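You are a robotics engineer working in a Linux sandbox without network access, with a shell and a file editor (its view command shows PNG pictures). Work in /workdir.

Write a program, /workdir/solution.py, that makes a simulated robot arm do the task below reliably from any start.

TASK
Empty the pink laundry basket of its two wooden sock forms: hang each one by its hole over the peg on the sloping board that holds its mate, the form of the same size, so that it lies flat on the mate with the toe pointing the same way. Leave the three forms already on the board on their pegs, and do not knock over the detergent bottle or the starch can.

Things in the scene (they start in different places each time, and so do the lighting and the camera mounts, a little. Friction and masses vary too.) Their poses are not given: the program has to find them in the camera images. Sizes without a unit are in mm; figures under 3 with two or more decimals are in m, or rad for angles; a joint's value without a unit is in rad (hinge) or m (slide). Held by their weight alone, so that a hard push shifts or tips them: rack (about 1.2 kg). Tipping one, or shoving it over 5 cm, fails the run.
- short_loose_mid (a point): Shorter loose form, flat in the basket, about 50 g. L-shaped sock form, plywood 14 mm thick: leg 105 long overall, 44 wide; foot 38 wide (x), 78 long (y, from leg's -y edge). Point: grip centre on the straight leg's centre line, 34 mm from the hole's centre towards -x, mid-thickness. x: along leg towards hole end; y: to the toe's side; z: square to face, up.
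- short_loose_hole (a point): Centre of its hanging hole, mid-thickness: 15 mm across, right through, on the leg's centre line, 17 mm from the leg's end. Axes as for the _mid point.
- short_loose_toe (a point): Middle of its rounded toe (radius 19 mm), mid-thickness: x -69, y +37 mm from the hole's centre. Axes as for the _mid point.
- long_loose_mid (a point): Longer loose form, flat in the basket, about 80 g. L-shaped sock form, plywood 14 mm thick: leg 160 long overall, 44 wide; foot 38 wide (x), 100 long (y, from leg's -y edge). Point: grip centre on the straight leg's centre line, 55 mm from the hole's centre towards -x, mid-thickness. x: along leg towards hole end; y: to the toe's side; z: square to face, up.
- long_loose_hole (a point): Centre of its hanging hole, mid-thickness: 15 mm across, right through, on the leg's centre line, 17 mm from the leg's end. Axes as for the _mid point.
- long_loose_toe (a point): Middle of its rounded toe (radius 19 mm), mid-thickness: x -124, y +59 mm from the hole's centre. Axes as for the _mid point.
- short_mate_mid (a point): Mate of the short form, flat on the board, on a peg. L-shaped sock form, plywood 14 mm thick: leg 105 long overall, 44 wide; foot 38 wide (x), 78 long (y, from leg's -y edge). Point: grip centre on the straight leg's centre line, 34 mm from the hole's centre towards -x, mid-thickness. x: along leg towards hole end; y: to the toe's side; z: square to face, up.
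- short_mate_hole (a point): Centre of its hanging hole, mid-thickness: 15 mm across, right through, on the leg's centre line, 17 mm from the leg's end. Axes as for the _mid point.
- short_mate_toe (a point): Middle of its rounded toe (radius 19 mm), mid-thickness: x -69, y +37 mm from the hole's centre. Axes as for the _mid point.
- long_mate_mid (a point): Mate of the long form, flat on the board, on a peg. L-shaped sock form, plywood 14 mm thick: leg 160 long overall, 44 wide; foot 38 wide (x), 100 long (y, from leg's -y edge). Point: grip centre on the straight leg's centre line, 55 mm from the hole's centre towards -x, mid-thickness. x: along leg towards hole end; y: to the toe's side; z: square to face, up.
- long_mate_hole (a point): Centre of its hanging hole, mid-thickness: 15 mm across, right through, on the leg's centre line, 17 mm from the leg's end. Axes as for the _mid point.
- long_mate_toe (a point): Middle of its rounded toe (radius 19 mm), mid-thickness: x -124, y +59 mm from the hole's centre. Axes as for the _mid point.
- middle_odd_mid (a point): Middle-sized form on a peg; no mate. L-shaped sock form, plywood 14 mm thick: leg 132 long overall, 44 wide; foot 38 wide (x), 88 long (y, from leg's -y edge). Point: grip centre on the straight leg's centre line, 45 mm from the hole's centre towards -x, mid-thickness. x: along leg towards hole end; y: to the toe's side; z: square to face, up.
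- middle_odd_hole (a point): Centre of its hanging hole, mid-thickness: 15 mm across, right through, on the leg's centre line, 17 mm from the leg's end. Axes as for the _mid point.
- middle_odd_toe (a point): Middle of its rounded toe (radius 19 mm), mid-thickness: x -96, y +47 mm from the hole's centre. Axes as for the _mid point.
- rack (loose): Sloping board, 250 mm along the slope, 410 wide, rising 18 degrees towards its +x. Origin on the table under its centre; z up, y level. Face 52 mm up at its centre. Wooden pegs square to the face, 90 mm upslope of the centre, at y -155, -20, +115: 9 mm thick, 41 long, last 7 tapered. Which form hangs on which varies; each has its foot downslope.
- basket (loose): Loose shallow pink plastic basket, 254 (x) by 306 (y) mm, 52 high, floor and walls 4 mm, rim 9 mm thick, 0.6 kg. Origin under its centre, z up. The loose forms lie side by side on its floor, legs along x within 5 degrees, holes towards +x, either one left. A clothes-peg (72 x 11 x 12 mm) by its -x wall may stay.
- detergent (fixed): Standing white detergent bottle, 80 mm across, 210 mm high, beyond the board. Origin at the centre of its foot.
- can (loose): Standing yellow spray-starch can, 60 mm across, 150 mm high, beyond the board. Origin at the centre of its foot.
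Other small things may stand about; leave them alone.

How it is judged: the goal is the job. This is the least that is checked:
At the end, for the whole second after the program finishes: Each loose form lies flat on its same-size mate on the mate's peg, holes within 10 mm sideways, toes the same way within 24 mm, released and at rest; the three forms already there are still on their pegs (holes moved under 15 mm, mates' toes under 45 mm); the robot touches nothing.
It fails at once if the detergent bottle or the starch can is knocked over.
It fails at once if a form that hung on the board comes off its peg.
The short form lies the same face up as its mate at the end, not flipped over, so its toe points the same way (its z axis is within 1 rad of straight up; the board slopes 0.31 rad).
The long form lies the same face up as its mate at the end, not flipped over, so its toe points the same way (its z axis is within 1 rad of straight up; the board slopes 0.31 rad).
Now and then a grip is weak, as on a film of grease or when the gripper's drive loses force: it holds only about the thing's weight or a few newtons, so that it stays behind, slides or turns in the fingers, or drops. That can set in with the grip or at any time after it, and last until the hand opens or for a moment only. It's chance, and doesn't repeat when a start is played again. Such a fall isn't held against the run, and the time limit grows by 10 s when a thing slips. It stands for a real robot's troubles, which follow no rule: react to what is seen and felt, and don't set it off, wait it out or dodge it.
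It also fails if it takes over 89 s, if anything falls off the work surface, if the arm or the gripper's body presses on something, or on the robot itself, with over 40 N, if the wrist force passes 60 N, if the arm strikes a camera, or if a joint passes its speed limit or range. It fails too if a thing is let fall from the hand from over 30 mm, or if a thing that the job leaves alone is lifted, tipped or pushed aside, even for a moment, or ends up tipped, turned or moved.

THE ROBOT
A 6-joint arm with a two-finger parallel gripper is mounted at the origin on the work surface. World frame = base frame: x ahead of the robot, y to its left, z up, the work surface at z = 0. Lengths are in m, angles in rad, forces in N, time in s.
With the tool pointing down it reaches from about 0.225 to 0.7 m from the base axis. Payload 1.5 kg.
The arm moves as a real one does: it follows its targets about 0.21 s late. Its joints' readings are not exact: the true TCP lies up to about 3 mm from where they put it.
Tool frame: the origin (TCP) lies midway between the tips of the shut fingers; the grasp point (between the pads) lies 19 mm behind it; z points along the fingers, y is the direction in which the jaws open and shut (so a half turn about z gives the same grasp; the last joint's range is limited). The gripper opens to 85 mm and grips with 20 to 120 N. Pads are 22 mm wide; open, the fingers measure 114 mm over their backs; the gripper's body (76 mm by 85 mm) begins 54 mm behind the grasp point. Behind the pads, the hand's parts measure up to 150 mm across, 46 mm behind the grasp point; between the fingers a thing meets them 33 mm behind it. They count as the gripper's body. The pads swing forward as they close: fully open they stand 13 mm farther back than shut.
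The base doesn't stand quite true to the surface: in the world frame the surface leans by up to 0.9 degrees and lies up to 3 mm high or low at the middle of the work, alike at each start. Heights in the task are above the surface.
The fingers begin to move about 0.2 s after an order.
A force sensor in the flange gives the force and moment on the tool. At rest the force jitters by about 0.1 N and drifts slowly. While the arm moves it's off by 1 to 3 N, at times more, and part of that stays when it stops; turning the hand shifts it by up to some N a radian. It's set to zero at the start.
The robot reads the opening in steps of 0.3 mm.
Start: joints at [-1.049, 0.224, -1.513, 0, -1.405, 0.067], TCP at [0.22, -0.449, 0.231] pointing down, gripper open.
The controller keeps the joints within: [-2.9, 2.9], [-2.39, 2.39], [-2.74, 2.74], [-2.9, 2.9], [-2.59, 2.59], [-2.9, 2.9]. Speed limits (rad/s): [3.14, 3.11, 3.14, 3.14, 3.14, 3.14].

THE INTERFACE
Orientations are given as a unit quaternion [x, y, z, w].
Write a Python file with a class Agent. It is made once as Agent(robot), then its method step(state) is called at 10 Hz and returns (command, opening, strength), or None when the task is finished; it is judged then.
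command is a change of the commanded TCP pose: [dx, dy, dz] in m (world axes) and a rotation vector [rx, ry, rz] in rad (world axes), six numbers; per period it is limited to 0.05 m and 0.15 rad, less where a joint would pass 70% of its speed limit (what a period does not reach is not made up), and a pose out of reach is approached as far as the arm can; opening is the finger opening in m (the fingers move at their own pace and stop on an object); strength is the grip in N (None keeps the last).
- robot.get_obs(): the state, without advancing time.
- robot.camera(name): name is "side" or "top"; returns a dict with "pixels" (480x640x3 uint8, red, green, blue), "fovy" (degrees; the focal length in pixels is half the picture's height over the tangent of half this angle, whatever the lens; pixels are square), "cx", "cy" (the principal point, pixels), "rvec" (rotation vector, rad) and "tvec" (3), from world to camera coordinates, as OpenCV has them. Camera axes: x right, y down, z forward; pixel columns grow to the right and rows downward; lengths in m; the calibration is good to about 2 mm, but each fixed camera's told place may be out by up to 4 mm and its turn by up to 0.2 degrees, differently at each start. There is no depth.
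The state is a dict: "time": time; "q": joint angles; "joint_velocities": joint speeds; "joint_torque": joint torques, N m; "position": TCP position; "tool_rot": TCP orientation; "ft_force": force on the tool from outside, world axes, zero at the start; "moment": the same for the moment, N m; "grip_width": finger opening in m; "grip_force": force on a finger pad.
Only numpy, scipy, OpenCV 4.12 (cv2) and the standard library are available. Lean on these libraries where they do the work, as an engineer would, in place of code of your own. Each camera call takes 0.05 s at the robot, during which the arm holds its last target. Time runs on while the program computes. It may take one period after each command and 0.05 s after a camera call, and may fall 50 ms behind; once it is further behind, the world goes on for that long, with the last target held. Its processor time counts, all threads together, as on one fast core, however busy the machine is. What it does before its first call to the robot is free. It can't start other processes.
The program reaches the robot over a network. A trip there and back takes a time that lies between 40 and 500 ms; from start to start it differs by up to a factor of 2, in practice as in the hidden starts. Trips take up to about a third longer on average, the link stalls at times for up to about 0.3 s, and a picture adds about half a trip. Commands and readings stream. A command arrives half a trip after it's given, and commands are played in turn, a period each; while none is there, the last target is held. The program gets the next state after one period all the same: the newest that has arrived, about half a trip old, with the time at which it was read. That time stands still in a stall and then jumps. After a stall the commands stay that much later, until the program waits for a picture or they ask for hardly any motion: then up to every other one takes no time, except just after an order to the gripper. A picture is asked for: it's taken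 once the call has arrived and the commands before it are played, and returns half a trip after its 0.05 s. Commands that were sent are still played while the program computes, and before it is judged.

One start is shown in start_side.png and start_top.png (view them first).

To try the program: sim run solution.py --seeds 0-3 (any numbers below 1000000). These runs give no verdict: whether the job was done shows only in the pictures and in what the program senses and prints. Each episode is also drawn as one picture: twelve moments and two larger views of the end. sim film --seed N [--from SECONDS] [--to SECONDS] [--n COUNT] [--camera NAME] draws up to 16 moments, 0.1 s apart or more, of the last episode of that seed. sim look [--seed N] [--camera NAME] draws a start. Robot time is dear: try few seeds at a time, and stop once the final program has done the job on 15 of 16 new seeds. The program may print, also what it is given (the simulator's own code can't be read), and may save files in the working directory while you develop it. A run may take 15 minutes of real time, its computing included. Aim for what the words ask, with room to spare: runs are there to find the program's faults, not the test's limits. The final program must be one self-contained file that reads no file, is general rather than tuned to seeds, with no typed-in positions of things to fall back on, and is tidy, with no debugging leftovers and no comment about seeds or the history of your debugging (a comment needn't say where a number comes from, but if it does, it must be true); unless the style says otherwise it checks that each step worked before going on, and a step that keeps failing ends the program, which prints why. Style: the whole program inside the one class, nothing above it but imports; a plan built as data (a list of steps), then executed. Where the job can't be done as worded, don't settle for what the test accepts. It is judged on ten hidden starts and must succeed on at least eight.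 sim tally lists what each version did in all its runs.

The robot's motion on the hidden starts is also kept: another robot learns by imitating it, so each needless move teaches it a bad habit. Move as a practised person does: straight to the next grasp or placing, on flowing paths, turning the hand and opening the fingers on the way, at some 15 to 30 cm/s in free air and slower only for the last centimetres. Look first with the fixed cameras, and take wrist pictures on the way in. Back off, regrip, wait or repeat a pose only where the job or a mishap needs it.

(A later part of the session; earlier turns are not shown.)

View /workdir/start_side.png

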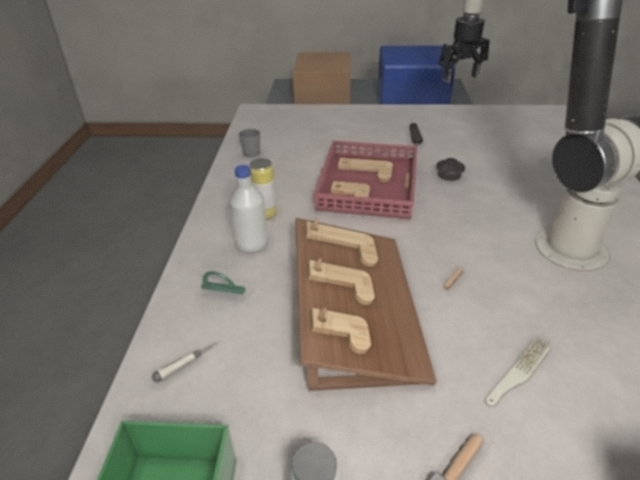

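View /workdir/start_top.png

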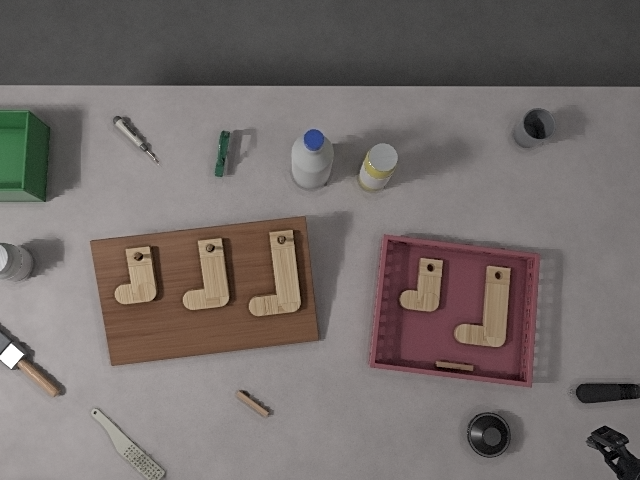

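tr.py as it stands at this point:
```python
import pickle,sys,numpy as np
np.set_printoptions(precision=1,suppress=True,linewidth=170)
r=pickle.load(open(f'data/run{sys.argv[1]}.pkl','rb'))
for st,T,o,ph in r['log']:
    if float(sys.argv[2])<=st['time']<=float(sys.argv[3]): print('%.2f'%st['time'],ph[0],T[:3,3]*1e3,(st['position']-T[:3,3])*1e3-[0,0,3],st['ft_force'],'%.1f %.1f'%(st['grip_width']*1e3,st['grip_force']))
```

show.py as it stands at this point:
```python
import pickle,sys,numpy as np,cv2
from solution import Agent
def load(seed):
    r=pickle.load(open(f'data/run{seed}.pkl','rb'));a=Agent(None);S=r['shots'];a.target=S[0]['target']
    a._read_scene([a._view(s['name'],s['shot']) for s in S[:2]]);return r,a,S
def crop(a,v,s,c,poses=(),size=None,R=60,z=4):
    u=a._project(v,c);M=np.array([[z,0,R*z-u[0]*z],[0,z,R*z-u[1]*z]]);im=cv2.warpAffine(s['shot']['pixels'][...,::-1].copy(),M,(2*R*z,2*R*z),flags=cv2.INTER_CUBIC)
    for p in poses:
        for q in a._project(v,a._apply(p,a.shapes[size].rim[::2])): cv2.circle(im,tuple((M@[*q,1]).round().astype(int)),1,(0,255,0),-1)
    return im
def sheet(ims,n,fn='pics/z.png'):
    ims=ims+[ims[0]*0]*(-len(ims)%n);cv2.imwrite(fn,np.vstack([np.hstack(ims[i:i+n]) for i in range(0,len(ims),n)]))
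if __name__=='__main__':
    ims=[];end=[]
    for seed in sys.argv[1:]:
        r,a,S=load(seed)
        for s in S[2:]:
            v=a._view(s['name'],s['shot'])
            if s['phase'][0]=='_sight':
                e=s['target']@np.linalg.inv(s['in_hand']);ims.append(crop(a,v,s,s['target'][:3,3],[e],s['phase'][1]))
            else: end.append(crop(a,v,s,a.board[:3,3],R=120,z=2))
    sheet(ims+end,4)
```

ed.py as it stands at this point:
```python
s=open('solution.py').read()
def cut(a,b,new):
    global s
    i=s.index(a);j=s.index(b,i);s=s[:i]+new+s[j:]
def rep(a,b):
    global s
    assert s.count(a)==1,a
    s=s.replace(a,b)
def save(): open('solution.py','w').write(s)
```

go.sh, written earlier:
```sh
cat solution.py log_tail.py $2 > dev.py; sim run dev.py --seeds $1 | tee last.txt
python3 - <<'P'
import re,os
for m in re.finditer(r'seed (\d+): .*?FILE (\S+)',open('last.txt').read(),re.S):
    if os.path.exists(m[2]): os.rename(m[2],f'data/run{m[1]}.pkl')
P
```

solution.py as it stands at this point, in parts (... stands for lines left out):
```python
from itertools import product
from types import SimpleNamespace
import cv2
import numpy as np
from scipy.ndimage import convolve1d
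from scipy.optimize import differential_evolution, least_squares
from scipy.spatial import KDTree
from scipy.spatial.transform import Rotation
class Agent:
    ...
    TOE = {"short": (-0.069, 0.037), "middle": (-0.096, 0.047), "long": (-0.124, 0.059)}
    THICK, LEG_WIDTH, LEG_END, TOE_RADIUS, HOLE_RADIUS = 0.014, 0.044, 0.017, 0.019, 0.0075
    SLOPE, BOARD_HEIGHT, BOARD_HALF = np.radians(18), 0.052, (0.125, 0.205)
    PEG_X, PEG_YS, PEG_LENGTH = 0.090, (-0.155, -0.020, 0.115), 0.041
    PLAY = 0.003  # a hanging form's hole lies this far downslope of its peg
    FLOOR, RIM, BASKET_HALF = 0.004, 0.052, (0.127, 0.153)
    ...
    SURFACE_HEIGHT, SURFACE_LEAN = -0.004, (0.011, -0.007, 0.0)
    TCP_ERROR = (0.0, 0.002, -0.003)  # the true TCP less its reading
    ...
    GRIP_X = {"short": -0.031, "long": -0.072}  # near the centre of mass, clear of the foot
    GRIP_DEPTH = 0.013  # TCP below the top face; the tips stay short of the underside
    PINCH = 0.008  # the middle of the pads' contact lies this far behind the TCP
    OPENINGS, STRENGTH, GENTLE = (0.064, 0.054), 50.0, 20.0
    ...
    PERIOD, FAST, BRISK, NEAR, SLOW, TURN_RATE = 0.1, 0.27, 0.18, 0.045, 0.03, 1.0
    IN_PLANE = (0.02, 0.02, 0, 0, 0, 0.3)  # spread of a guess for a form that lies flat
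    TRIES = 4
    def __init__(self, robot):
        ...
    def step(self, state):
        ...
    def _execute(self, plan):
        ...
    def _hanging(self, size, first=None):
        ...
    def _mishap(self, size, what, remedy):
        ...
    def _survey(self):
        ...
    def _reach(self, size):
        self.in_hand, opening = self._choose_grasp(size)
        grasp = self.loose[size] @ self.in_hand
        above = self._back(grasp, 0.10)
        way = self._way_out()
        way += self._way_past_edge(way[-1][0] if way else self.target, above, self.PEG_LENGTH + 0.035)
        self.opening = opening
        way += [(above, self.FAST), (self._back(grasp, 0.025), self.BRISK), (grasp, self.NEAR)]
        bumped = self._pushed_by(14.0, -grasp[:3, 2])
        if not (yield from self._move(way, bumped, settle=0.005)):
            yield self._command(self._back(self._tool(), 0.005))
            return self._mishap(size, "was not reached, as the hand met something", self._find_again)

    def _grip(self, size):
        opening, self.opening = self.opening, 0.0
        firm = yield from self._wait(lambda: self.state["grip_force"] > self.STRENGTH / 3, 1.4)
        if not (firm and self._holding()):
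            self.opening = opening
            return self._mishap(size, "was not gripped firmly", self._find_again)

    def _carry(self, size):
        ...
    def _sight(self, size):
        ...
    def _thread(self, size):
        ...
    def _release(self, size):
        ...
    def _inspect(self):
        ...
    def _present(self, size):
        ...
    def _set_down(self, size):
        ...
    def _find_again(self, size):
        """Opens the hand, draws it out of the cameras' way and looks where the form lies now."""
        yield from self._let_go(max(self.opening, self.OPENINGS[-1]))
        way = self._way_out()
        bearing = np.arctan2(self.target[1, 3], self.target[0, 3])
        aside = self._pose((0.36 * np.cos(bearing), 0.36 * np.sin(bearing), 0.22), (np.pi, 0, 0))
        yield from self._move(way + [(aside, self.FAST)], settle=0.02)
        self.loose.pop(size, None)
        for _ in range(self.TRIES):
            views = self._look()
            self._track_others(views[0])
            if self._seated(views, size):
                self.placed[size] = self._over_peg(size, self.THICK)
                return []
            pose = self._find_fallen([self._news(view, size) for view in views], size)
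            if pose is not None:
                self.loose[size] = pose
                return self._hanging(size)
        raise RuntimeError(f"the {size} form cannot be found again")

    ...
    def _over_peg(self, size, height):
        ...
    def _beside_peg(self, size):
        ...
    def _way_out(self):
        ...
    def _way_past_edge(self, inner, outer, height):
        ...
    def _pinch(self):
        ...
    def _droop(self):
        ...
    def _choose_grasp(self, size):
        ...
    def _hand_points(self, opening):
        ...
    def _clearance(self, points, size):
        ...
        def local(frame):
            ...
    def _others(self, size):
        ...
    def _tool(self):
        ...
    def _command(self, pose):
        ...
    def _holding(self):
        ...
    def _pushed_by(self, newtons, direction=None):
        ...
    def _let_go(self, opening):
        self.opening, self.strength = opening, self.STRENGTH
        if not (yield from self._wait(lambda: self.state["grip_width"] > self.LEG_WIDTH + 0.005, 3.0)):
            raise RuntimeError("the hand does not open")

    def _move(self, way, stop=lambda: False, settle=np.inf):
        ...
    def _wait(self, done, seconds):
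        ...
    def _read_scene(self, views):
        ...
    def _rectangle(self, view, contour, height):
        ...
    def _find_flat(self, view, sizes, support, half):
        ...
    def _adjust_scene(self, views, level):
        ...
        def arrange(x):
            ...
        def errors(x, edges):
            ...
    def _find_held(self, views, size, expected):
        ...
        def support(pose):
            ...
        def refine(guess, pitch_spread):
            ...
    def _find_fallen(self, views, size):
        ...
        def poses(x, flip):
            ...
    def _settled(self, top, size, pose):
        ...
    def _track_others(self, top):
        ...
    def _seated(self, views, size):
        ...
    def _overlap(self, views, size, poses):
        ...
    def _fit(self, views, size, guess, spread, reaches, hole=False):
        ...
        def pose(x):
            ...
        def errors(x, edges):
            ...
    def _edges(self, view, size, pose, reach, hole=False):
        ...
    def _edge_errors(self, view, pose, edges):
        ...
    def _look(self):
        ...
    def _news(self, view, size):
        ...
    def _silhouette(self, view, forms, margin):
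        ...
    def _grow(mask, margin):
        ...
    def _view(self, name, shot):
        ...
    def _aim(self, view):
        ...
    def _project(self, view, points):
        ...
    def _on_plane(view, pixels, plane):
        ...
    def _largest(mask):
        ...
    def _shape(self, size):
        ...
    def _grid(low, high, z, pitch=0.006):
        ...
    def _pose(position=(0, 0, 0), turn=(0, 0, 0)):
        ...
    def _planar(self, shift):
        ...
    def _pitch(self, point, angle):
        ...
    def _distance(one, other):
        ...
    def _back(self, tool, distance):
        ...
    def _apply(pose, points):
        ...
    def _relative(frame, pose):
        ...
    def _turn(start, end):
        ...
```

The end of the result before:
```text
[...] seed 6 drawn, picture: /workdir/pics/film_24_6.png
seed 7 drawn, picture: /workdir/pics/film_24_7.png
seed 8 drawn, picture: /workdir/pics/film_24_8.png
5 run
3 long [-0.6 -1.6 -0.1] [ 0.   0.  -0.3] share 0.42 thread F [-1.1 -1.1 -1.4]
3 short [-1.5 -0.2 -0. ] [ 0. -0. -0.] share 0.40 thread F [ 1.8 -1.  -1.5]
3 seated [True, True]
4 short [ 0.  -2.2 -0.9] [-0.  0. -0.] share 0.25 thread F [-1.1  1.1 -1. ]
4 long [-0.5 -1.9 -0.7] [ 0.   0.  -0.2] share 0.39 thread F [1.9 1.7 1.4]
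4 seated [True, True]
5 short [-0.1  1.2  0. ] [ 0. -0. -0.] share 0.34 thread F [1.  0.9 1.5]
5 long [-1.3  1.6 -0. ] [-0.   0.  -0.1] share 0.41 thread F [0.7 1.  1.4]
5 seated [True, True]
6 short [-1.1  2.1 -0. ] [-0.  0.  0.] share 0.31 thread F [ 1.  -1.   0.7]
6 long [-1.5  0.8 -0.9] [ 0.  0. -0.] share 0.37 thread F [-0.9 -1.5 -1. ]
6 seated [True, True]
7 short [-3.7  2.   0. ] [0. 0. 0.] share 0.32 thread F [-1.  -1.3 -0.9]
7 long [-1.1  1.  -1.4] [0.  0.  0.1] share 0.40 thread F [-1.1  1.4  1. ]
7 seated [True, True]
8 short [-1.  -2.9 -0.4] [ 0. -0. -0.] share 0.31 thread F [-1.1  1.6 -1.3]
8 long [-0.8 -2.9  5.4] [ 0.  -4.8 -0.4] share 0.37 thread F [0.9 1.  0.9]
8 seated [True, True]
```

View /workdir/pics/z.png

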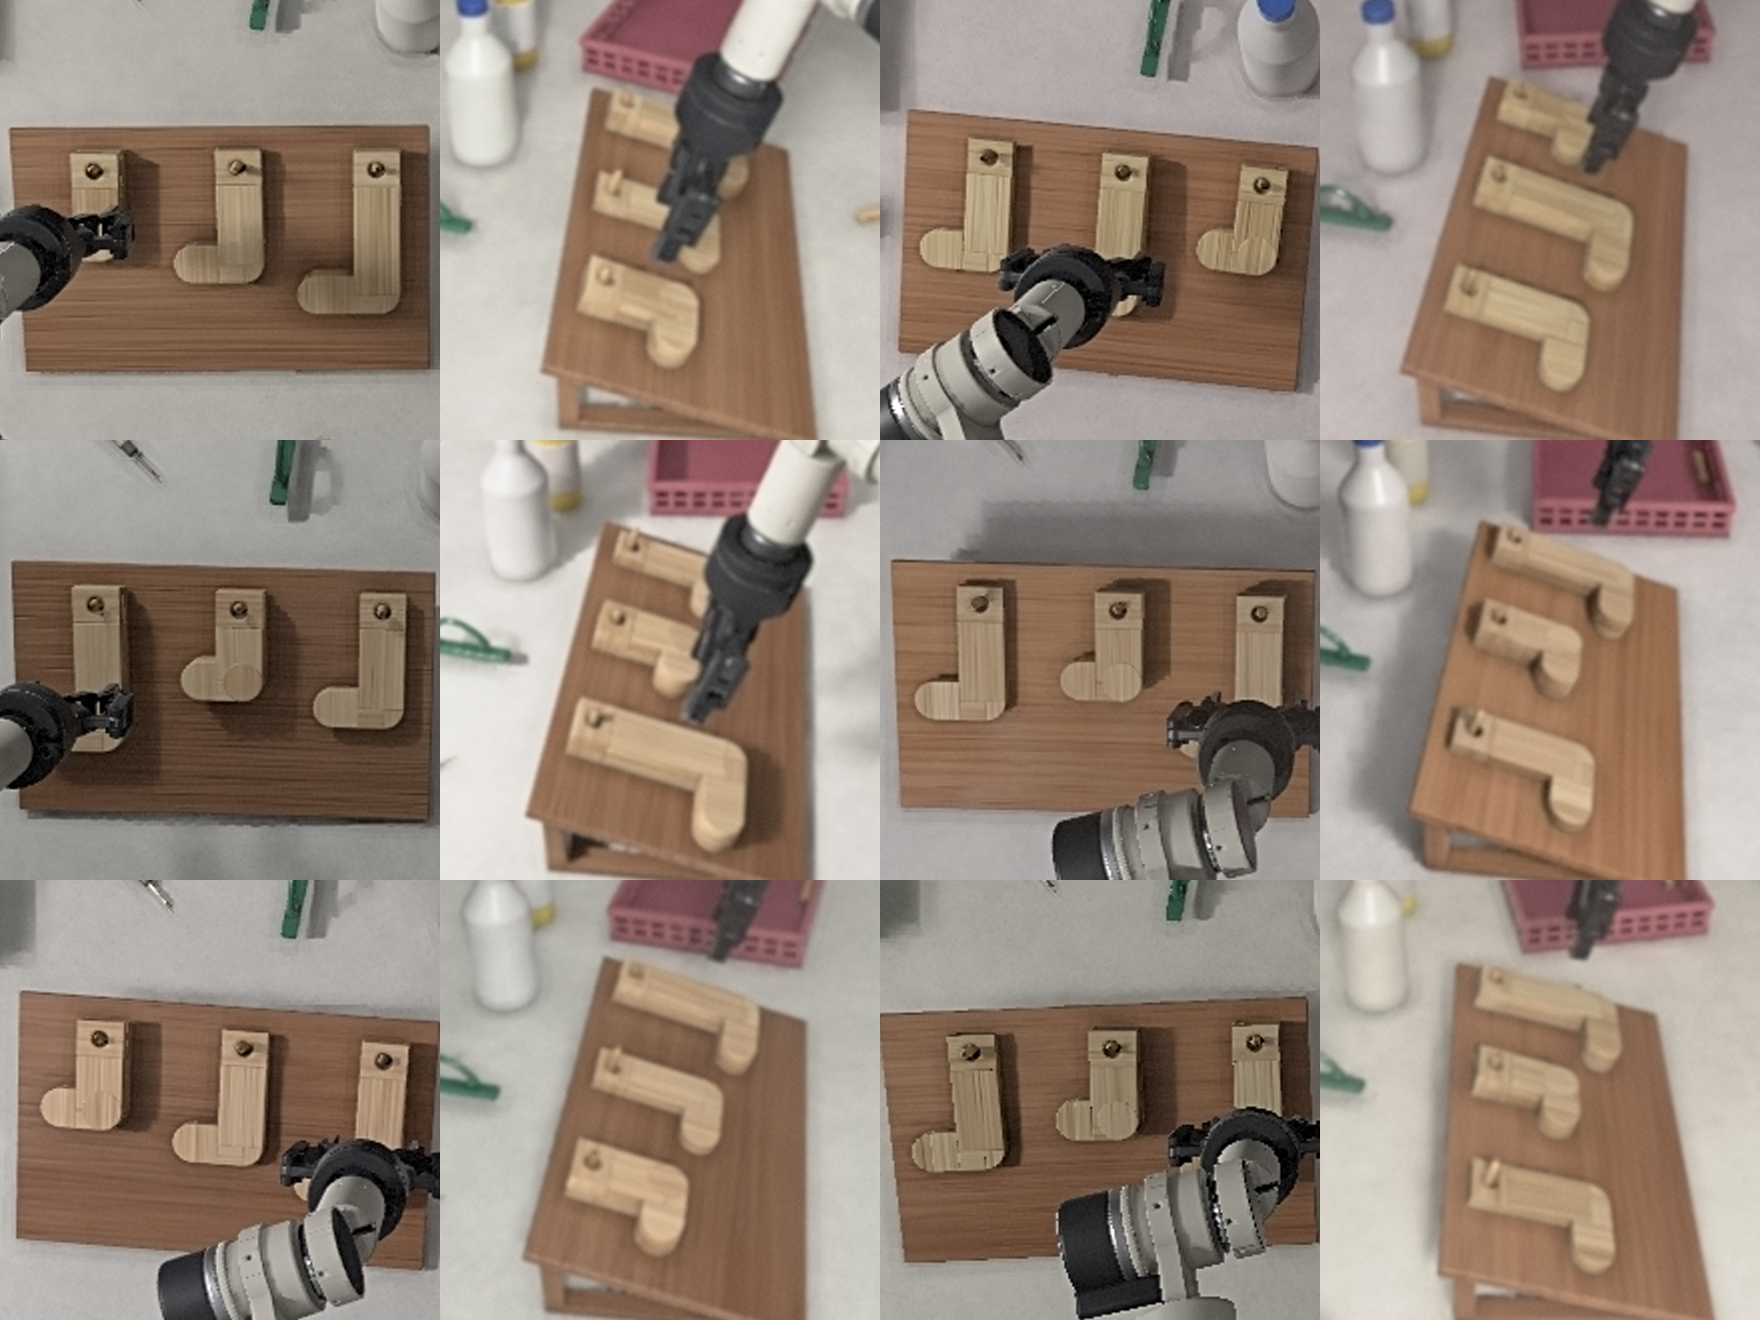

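```bash
cd /workdir; python3 tr.py 3 12.7 14.2; echo; python3 tr.py 5 14.2 15.6; echo; python3 tr.py 5 21.2 22.5;echo; python3 tr.py 5 28.5 29.7; echo; python3 tr.py 8 14.4 17.2; python3 show.py 8; sim film --seed 5 --from 14.2 --to 15.7 --n 8 --camera side; sim tally
```

View /workdir/pics/z.png

```text
12.70 _grip [ 574.5 -225.7    2.5] [ 0.1 -2.4  1.2] [-1.3 -0.  -0.8] 63.8 0.0
12.82 _grip [ 574.5 -225.7    2.5] [ 0.1 -2.4  0.9] [-1.3  0.1 -0.6] 63.8 0.0
12.88 _grip [ 574.5 -225.7    2.5] [ 0.1 -2.4  0.8] [-1.3  0.1 -0.8] 62.5 0.0
12.99 _grip [ 574.5 -225.7    2.5] [ 0.1 -2.4  0.7] [-1.3  0.1 -0.8] 47.2 0.0
13.12 _carry [ 574.5 -225.7    4.8] [ 0.5 -2.6 -1.2] [-1.7  2.4 14.7] 42.3 53.9
13.20 _carry [ 574.4 -225.8   11.5] [ 0.5 -2.5 -8. ] [-1.4  2.3 14.9] 42.3 53.9
13.31 _carry [ 574.4 -225.9   22.8] [  0.4  -2.4 -19.6] [-1.2  0.1 -0.7] 43.7 12.7
13.42 _carry [ 574.2 -226.    38.5] [  0.5  -2.2 -35.4] [-1.4  0.1 -1.1] 44.1 1.3
13.50 _carry [ 574.  -224.4   55.8] [  0.8  -3.8 -52.6] [-1.2  0.1 -1.1] 44.1 1.2
13.62 _carry [ 573.2 -217.8   71.1] [ -0.3  -9.8 -66.2] [-0.8 -0.4 -2.4] 44.1 1.0
13.71 _carry [ 571.8 -204.6   83.8] [ -0.9 -22.2 -71.5] [-1.6 -0.3 -2.6] 44.1 0.5
13.82 _find_again [ 571.8 -204.6   83.8] [ -0.1 -22.5 -55.4] [-0.4 -0.9 -1.5] 30.2 0.0
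13.92 _find_again [ 571.8 -204.6   83.8] [  1.3 -22.9 -37.6] [-0.2  0.1 -1.2] 14.2 0.0
14.02 _find_again [ 571.8 -204.6   83.8] [  3.9 -21.7 -18.7] [-1.1 -0.3  0.1] 0.3 0.0
14.11 _find_again [ 571.8 -204.6   83.8] [  3.  -15.6  -5.5] [-1.8  0.3 -0.1] 0.0 0.0
14.20 _find_again [ 571.8 -204.6   83.8] [ 0.9 -9.3  0.5] [-0.8  0.1 -0.8] 3.5 0.0

14.27 _grip [ 511.5 -210.1    2.3] [ 0.2 -2.3  0.9] [-1.1 -2.5  0.6] 63.8 0.0
14.37 _grip [ 511.5 -210.1    2.3] [ 0.2 -2.3  0.7] [-1.2 -2.4  0.3] 54.5 0.0
14.47 _carry [ 511.5 -210.1    4.5] [ 0.6 -2.5 -1.2] [ 0.3 -0.2 17.3] 42.7 53.1
14.57 _carry [ 511.5 -210.2   11.3] [ 0.6 -2.4 -8. ] [-0.6  0.1 19.6] 42.7 53.4
14.64 _carry [ 511.4 -210.3   22.5] [  0.5  -2.3 -19.5] [-0.7 -3.   4.4] 42.7 52.6
14.77 _carry [ 511.3 -210.5   38.3] [  0.5  -2.1 -35.3] [-1.8 -2.9  0.3] 44.1 3.7
14.86 _carry [ 511.4 -208.8   55.4] [  0.4  -3.7 -52.4] [-0.9 -3.   0.1] 44.1 2.0
14.97 _carry [ 512.4 -202.1   70.1] [ -3.   -9.5 -63.3] [-1.1 -2.3 -0.5] 44.1 1.7
15.06 _carry [ 514.3 -188.7   81.6] [ -6.6 -22.2 -65.8] [-1.7 -1.5 -1.2] 42.7 0.0
15.17 _find_again [ 514.3 -188.7   81.6] [ -5.  -22.7 -48.7] [-1.5 -2.3 -0.2] 25.7 0.0
15.26 _find_again [ 514.3 -188.7   81.6] [ -3.6 -23.1 -32.8] [-1.6 -1.8 -0.8] 10.8 0.0
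15.26 _find_again [ 514.3 -188.7   81.6] [ -3.6 -23.1 -32.8] [-1.6 -1.8 -0.8] 10.8 0.0
15.47 _find_again [ 514.3 -188.7   81.6] [  2.1 -13.3  -2.1] [-2.2 -1.7  0.5] 0.0 0.0
15.55 _find_again [ 514.3 -188.7   81.6] [ 1.3 -8.3  0.7] [-1.5 -2.3 -0.3] 7.3 0.0

21.30 _grip [ 511.1 -207.3    2.3] [ 0.1 -2.3  0.9] [-0.3 -2.8  0.9] 63.8 0.0
21.40 _grip [ 511.1 -207.3    2.3] [ 0.2 -2.3  0.8] [-0.4 -2.6  0.8] 54.5 0.0
21.48 _carry [ 511.1 -207.3    4.5] [ 0.4 -2.3 -1.2] [-10.6   0.6  17.6] 42.7 50.8
21.60 _carry [ 511.  -207.4   11.3] [ 0.7 -2.3 -7.9] [-0.4 -0.9 20.9] 42.7 53.4
21.69 _carry [ 511.  -207.5   22.5] [  0.5  -2.1 -19.6] [-0.6 -2.4  0. ] 42.7 52.3
21.80 _carry [ 510.9 -207.7   38.3] [  0.6  -2.  -35.3] [-0.3 -2.1 -0. ] 43.7 7.1
21.90 _carry [ 511.  -206.1   55.4] [  0.4  -3.6 -52.4] [ 0.1 -2.3 -0.4] 43.7 5.5
22.01 _carry [ 512.  -199.3   70.1] [ -3.3  -9.4 -62.8] [-0.7 -3.3 -1. ] 43.7 4.4
22.10 _carry [ 513.9 -186.    81.7] [ -6.7 -22.1 -64.8] [-0.7 -2.3 -1.2] 40.3 0.0
22.20 _find_again [ 513.9 -186.    81.7] [ -5.1 -22.6 -48.8] [-0.2 -2.6 -0.7] 24.3 0.0
22.29 _find_again [ 513.9 -186.    81.7] [ -3.7 -22.9 -32.9] [-0.9 -1.6 -0.1] 9.7 0.0
22.40 _find_again [ 513.9 -186.    81.7] [  0.1 -19.3 -14.4] [-1.3 -2.1  1. ] 0.0 0.0
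22.50 _find_again [ 513.9 -186.    81.7] [  2.4 -12.1  -2.3] [-2.  -2.9  0.3] 0.0 0.0

28.52 _grip [ 509.9 -204.5    2.3] [ 0.1 -2.4  0.8] [-1.2 -2.4  0.5] 63.8 0.0
28.62 _grip [ 509.9 -204.5    2.3] [ 0.1 -2.4  0.7] [-1.4 -2.3  0.5] 61.4 0.0
28.70 _grip [ 509.9 -204.5    2.3] [ 0.1 -2.4  0.7] [-1.4 -2.1  0.8] 49.6 0.0
28.82 _carry [ 509.9 -204.5    4.6] [ 0.5 -2.4 -1.3] [-1.  -0.8 20.4] 42.7 53.3
28.93 _carry [ 509.8 -204.6   11.3] [ 0.6 -2.4 -8. ] [-0.9 -0.8 20.4] 42.7 53.3
29.02 _carry [ 509.7 -204.7   22.6] [  0.7  -2.2 -19.3] [-0.9 -0.5 20.3] 42.7 53.3
29.12 _carry [ 509.6 -204.9   38.3] [  0.8  -2.1 -35. ] [-0.9 -0.5 20.5] 42.7 53.3
29.23 _carry [ 509.8 -203.3   55.4] [  0.6  -3.7 -52.2] [-0.8 -0.6 20. ] 42.7 53.3
29.32 _carry [ 510.8 -196.5   70.2] [ -1.4 -10.1 -66. ] [-0.9 -2.2 -1.3] 42.7 51.0
29.43 _carry [ 512.9 -183.2   81.7] [ -6.5 -22.3 -70.9] [-1.3 -2.5 -2.7] 42.7 51.0
29.53 _carry [ 516.2 -163.3   90.2] [ -9.7 -42.1 -64.2] [-0.6 -2.6 -2.5] 42.7 51.0
29.62 _carry [ 520.2 -138.7   96.4] [-11.6 -67.4 -53.9] [-1.3 -2.4 -1.2] 42.7 51.0

14.47 _grip [ 497.6 -214.3    2.1] [ 0.2 -2.3  0.8] [6.1 1.  0.3] 63.8 0.0
14.56 _grip [ 497.6 -214.3    2.1] [ 0.2 -2.3  0.7] [6.  1.  0.1] 54.5 0.0
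14.68 _carry [ 497.6 -214.4    4.4] [ 0.5 -2.5 -1.3] [ 6.3  2.8 17.1] 42.7 53.5
14.75 _carry [ 497.6 -214.4   11.1] [ 0.6 -2.4 -8. ] [ 6.5  3.1 17.5] 42.7 53.6
14.86 _carry [ 497.5 -214.6   22.4] [  0.4  -2.3 -19.6] [ 5.2  0.7 -1.1] 42.7 52.6
14.97 _carry [ 497.4 -214.7   38.1] [  0.5  -2.1 -35.3] [ 5.9  1.2 -0.5] 43.7 12.2
15.07 _carry [ 497.7 -213.1   55.2] [ -0.2  -3.5 -52.2] [ 6.2  0.5 -1.3] 43.7 11.0
15.18 _carry [ 499.4 -206.5   69.8] [ -4.4  -9.2 -61.9] [ 6.1  1.2 -2. ] 43.7 10.5
15.27 _carry [ 502.7 -193.4   81.1] [ -9.  -21.7 -63.3] [ 6.   2.6 -2.4] 42.3 55.0
15.37 _carry [ 507.7 -173.8   89.2] [-12.1 -41.9 -55. ] [ 5.9  1.6 -2.4] 42.3 55.0
15.47 _carry [ 513.9 -149.5   95. ] [-16.8 -66.7 -42.2] [ 5.3  0.7 -0.2] 42.3 55.0
15.57 _carry [ 520.4 -123.8  100. ] [-20.1 -88.5 -32.5] [ 5.1  1.  -0.9] 42.3 55.0
15.68 _carry [527.  -98.1 105. ] [ -21.7 -101.4  -22.7] [ 6.7  0.7 -0.2] 42.3 55.0
15.78 _carry [532.9 -72.3 109.5] [ -24.1 -108.5  -18.8] [ 6.2 -1.  -1.8] 42.3 55.0
15.88 _carry [537.2 -46.3 112.6] [ -22.5 -112.1  -15.2] [ 6.  -0.2 -0.3] 42.3 55.0
15.97 _carry [539.6 -20.9 114. ] [ -18.4 -113.   -11. ] [ 5.1 -0.7 -1.5] 42.3 55.0
16.07 _carry [540.2   0.6 114. ] [ -13.1 -111.3   -6.3] [ 4.8 -1.1 -0.2] 42.3 55.0
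16.16 _carry [539.8  15.4 113.4] [  -7.4 -102.2   -1.6] [ 5.1  0.2 -0.6] 42.3 55.0
16.27 _carry [539.4  23.7 112.9] [ -1.8 -79.3   2.7] [ 4.9  0.5 -0.5] 42.3 55.0
16.37 _carry [539.3  26.1 112.7] [  0.6 -59.2   4.5] [ 5.2  0.7 -0.1] 42.3 55.0
16.48 _carry [539.3  26.1 112.7] [  1.8 -36.3   5.2] [ 4.1  1.8 -0.2] 42.3 55.0
16.57 _carry [539.3  26.1 112.7] [  1.9 -21.9   5. ] [ 4.  -0.4 -0.3] 42.3 55.0
16.68 _carry [539.3  26.1 112.7] [  1.8 -11.3   4.5] [ 4.3 -0.4  0.1] 42.3 55.0
16.77 _carry [539.3  26.1 112.7] [ 1.4 -6.7  3.4] [ 3.6  1.2 -0.2] 42.3 55.0
16.88 _carry [539.3  26.1 112.7] [ 0.8 -4.4  2.4] [ 4.2 -0.  -0.2] 42.3 55.0
16.98 _sight [539.3  26.1 112.7] [ 0.6 -3.4  2. ] [ 4.1 -0.2 -0.2] 42.3 55.0
17.07 _thread [539.2  28.3 112.7] [ 0.6 -5.2  1.8] [ 4.5 -0.1  0.1] 42.3 55.0
picture: /workdir/pics/part_0_5.png
version 1, grab.py: 6 runs, on seeds 0-5; peak wrist force 0 N, highest fall 0 mm, largest shift of a thing to be left alone 0 mm
version 2, touch.py: 3 runs, on seeds 0-2; peak wrist force 16 N, highest fall 0 mm, largest shift of a thing to be left alone 3 mm
version 3, dev.py: 3 runs, on seeds 0-2; peak wrist force 21 N, highest fall 0 mm, largest shift of a thing to be left alone 2 mm
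version 4, dev.py: 6 runs, on seeds 3-8; peak wrist force 17 N, highest fall 0 mm, largest shift of a thing to be left alone 0 mm
version 5, dev.py: 6 runs, on seeds 3-8; peak wrist force 20 N, highest fall 2 mm, largest shift of a thing to be left alone 0 mm
The program as it stands hasn't run.
```

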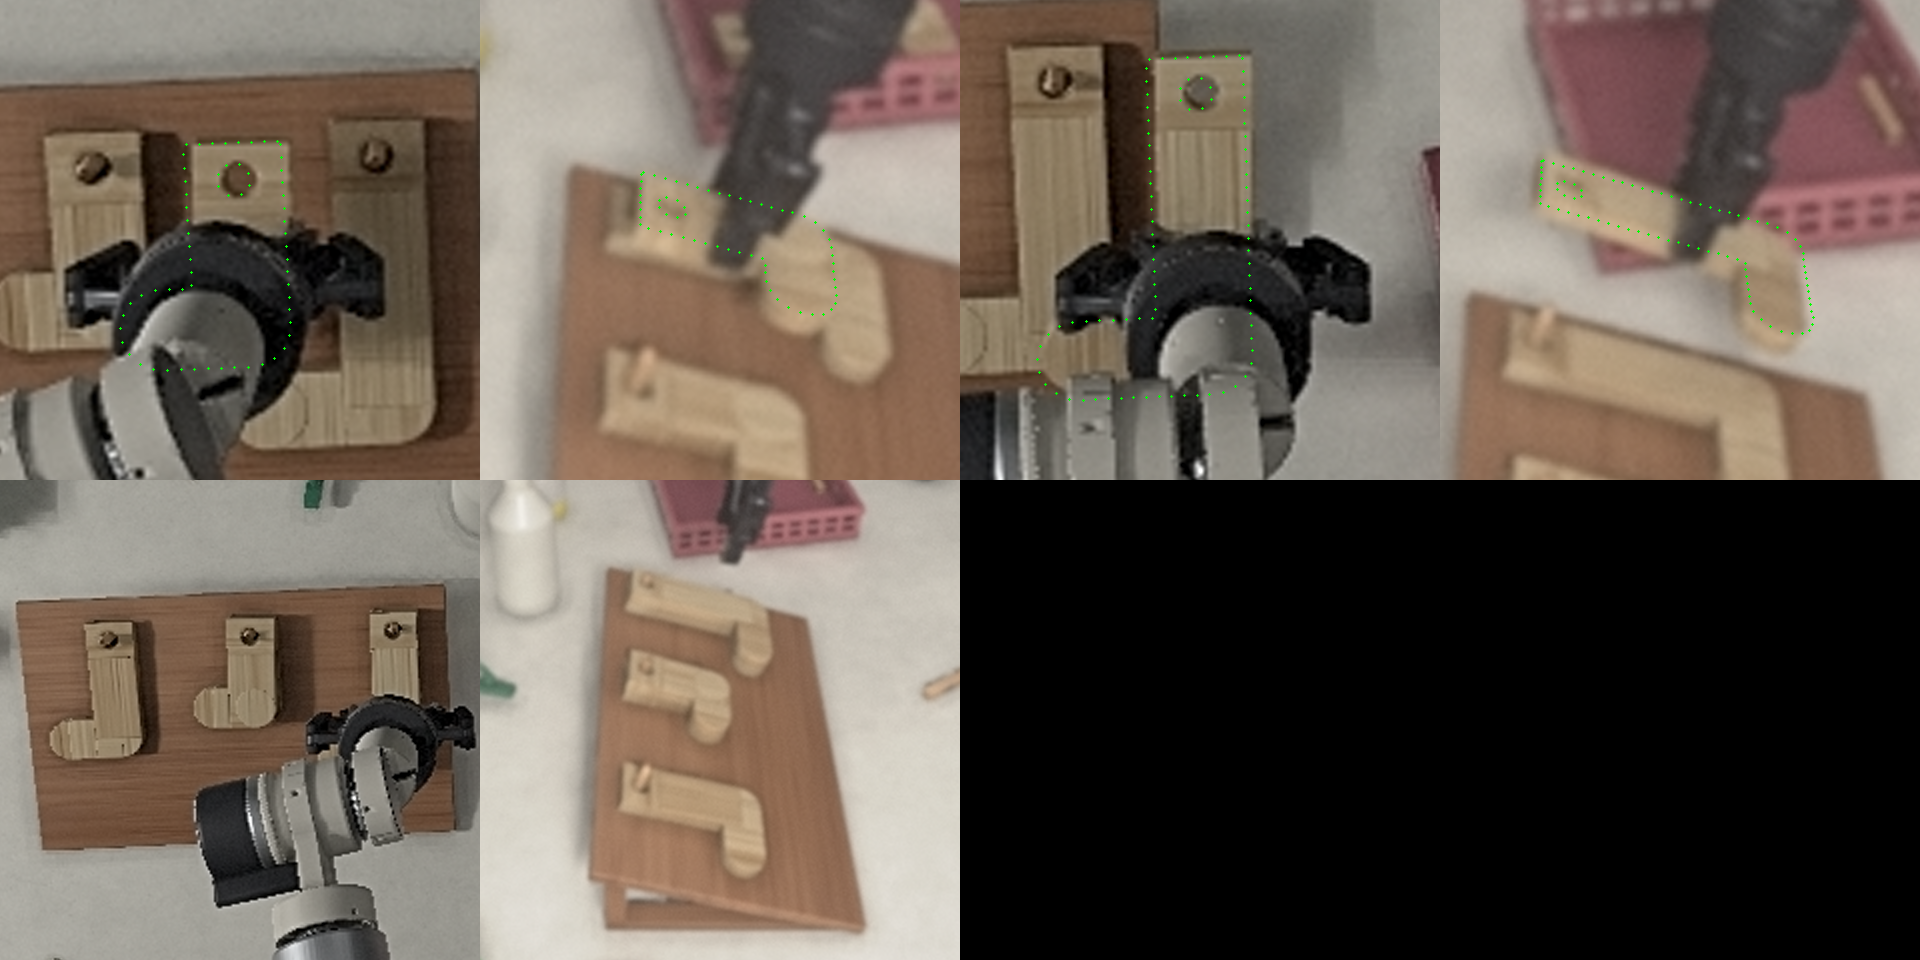

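```bash
cd /workdir; python3 - <<'E'
from ed import *
rep('''        yield from self._let_go(max(self.opening, self.OPENINGS[-1]))
''','''        self.opening, self.strength = max(self.opening, self.OPENINGS[-1]), self.STRENGTH
        if self._holding():
            yield from self._let_go(self.opening)
''')
rep("        self.opening, self.strength = opening, self.STRENGTH\n","        self.opening = opening\n")
save()
E
cat > drop_tail.py <<'E'

Logged=Agent
class Agent(Logged):
    def __init__(s,r):
        super().__init__(r);s.at={};s.n={};s.rng=np.random.default_rng(_t.time_ns()%10**9)
    def step(s,st):
        r=super().step(st)
        if r and s.phase[0] in('_carry','_thread','_sight'):
            k=s.phase[1];s.at.setdefault(k,s.rng.uniform(s.origin[k][1,3]+.05,s.pegs[k][1]))
            if st['position'][1]>s.at[k] and s.n.get(k,0)<3:
                s.n[k]=s.n.get(k,0)+1;return r[0],.048,r[2]
        return r
    def _find_fallen(s,v,k):
        p=super()._find_fallen(v,k);s.rec['shots'][-2]['found']=p;return p
E
cat > fall.py <<'E'
from show import *
ims=[]
for seed in sys.argv[1:]:
    r,a,S=load(seed);lt=None
    for pair in zip(S[2::2],S[3::2]):
        s=pair[0]
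        if s['phase'][0]=='_find_again' and s['t']!=lt:
            lt=s['t'];p=s.get('found');c=a._apply(p,np.array([-.05,0,0])) if p is not None else np.array([.55,.05,.05])
            for q in pair:
                im=crop(a,a._view(q['name'],q['shot']),q,c,[p] if p is not None else [],s['phase'][1],R=80,z=2);cv2.putText(im,f"{seed} {lt:.0f}",(5,20),0,.6,(255,255,0),2);ims.append(im)
sheet(ims,6)
E
bash go.sh 10-14 drop_tail.py; python3 fall.py 10 11 12 13 14
```

View /workdir/pics/z.png

```text
seed 10: ran (12.27 s, 0.89 s of it while the program computed)
  peaks (forces smoothed over 0.04 s; joint_speed as a share of its limit): {'wrist_N': 16.23, 'joint_speed': 0.3}
  printed:
    survey@0.0 reach@0.0 FILE /workdir/data/r326451873763.pkl
    grip@3.6 carry@4.1 sight@6.7 thread@7.3 Mishap: the long form slipped out of the hand.
    find_again@8.1 reach@9.7 Stopped: the long form lies where the fingers have no room to grip it.
seed 11: ran (45.07 s, 1.93 s of it while the program computed)
  peaks (forces smoothed over 0.04 s; joint_speed as a share of its limit): {'wrist_N': 33.73, 'joint_speed': 0.33}
  printed:
    survey@0.0 reach@0.0 FILE /workdir/data/r326451872053.pkl
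    grip@3.5 carry@4.0 Mishap: the short form slipped out of the hand.
    find_again@7.1 reach@9.2 grip@12.9 carry@13.4 Mishap: the short form caught on something.
    set_down@14.0 find_again@19.3 reach@22.1 Mishap: the short form was not reached, as the hand met something.
    find_again@25.8 reach@28.1 Mishap: the short form was not reached, as the hand met something.
    find_again@31.7 reach@34.0 Mishap: the short form was not reached, as the hand met something.
    find_again@37.6 reach@40.0 Stopped: the short form was not reached, as the hand met something, 4 times.
seed 12: ran (9.77 s, 0.93 s of it while the program computed)
  peaks (forces smoothed over 0.04 s; joint_speed as a share of its limit): {'wrist_N': 14.84, 'joint_speed': 0.25}
  printed:
    survey@0.0 reach@0.0 FILE /workdir/data/r326462423140.pkl
    grip@3.5 carry@4.1 Mishap: the long form slipped out of the hand.
    find_again@4.9 reach@7.0 Stopped: the long form lies where the fingers have no room to grip it.
seed 13: ran (12.08 s, 0.48 s of it while the program computed)
  peaks (forces smoothed over 0.04 s; joint_speed as a share of its limit): {'wrist_N': 13.44, 'joint_speed': 0.26}
  printed:
    survey@0.0 FILE /workdir/data/r326453792724.pkl
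    reach@0.9 grip@4.4 carry@4.9 sight@7.8 Mishap: the short form slipped out of the hand.
    find_again@8.3 reach@10.0 Stopped: the short form lies turned too far round for the wrist.
seed 14: ran (46.77 s, 1.54 s of it while the program computed)
  peaks (forces smoothed over 0.04 s; joint_speed as a share of its limit): {'wrist_N': 19.85, 'joint_speed': 0.29}
  printed:
    survey@0.0 reach@0.0 FILE /workdir/data/r350509460860.pkl
    grip@3.5 carry@4.1 Mishap: the long form slipped out of the hand.
    find_again@4.8 reach@7.0 grip@10.7 carry@11.2 Mishap: the long form slipped out of the hand.
    find_again@13.3 reach@15.0 grip@18.6 carry@19.2 sight@21.2 thread@21.8 release@23.9 reach@24.2 grip@27.4 carry@27.9 sight@30.6 thread@31.3 Mishap: the short form slipped out of the hand.
    find_again@32.8 reach@34.8 grip@37.6 carry@38.3 sight@40.7 thread@41.3 release@43.4 inspect@43.9 Done: both forms lie on their mates.
seed 10 drawn, picture: /workdir/pics/film_29_10.png
seed 11 drawn, picture: /workdir/pics/film_29_11.png
seed 12 drawn, picture: /workdir/pics/film_29_12.png
seed 13 drawn, picture: /workdir/pics/film_29_13.png
seed 14 drawn, picture: /workdir/pics/film_29_14.png
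5 run
Traceback (most recent call last):
  File "/workdir/fall.py", line 4, in <module>
    r,a,S=load(seed);lt=None
          ~~~~^^^^^^
  File "/workdir/show.py", line 5, in load
    a._read_scene([a._view(s['name'],s['shot']) for s in S[:2]]);return r,a,S
    ~~~~~~~~~~~~~^^^^^^^^^^^^^^^^^^^^^^^^^^^^^^^^^^^^^^^^^^^^^^^
  File "/workdir/solution.py", line 385, in _read_scene
    self.hung = self._find_flat(top, ("short", "middle", "long"), self.board, self.BOARD_HALF)
                ~~~~~~~~~~~~~~~^^^^^^^^^^^^^^^^^^^^^^^^^^^^^^^^^^^^^^^^^^^^^^^^^^^^^^^^^^^^^^^
  File "/workdir/solution.py", line 416, in _find_flat
    raise RuntimeError("not all of the forms are to be seen")
RuntimeError: not all of the forms are to be seen
```

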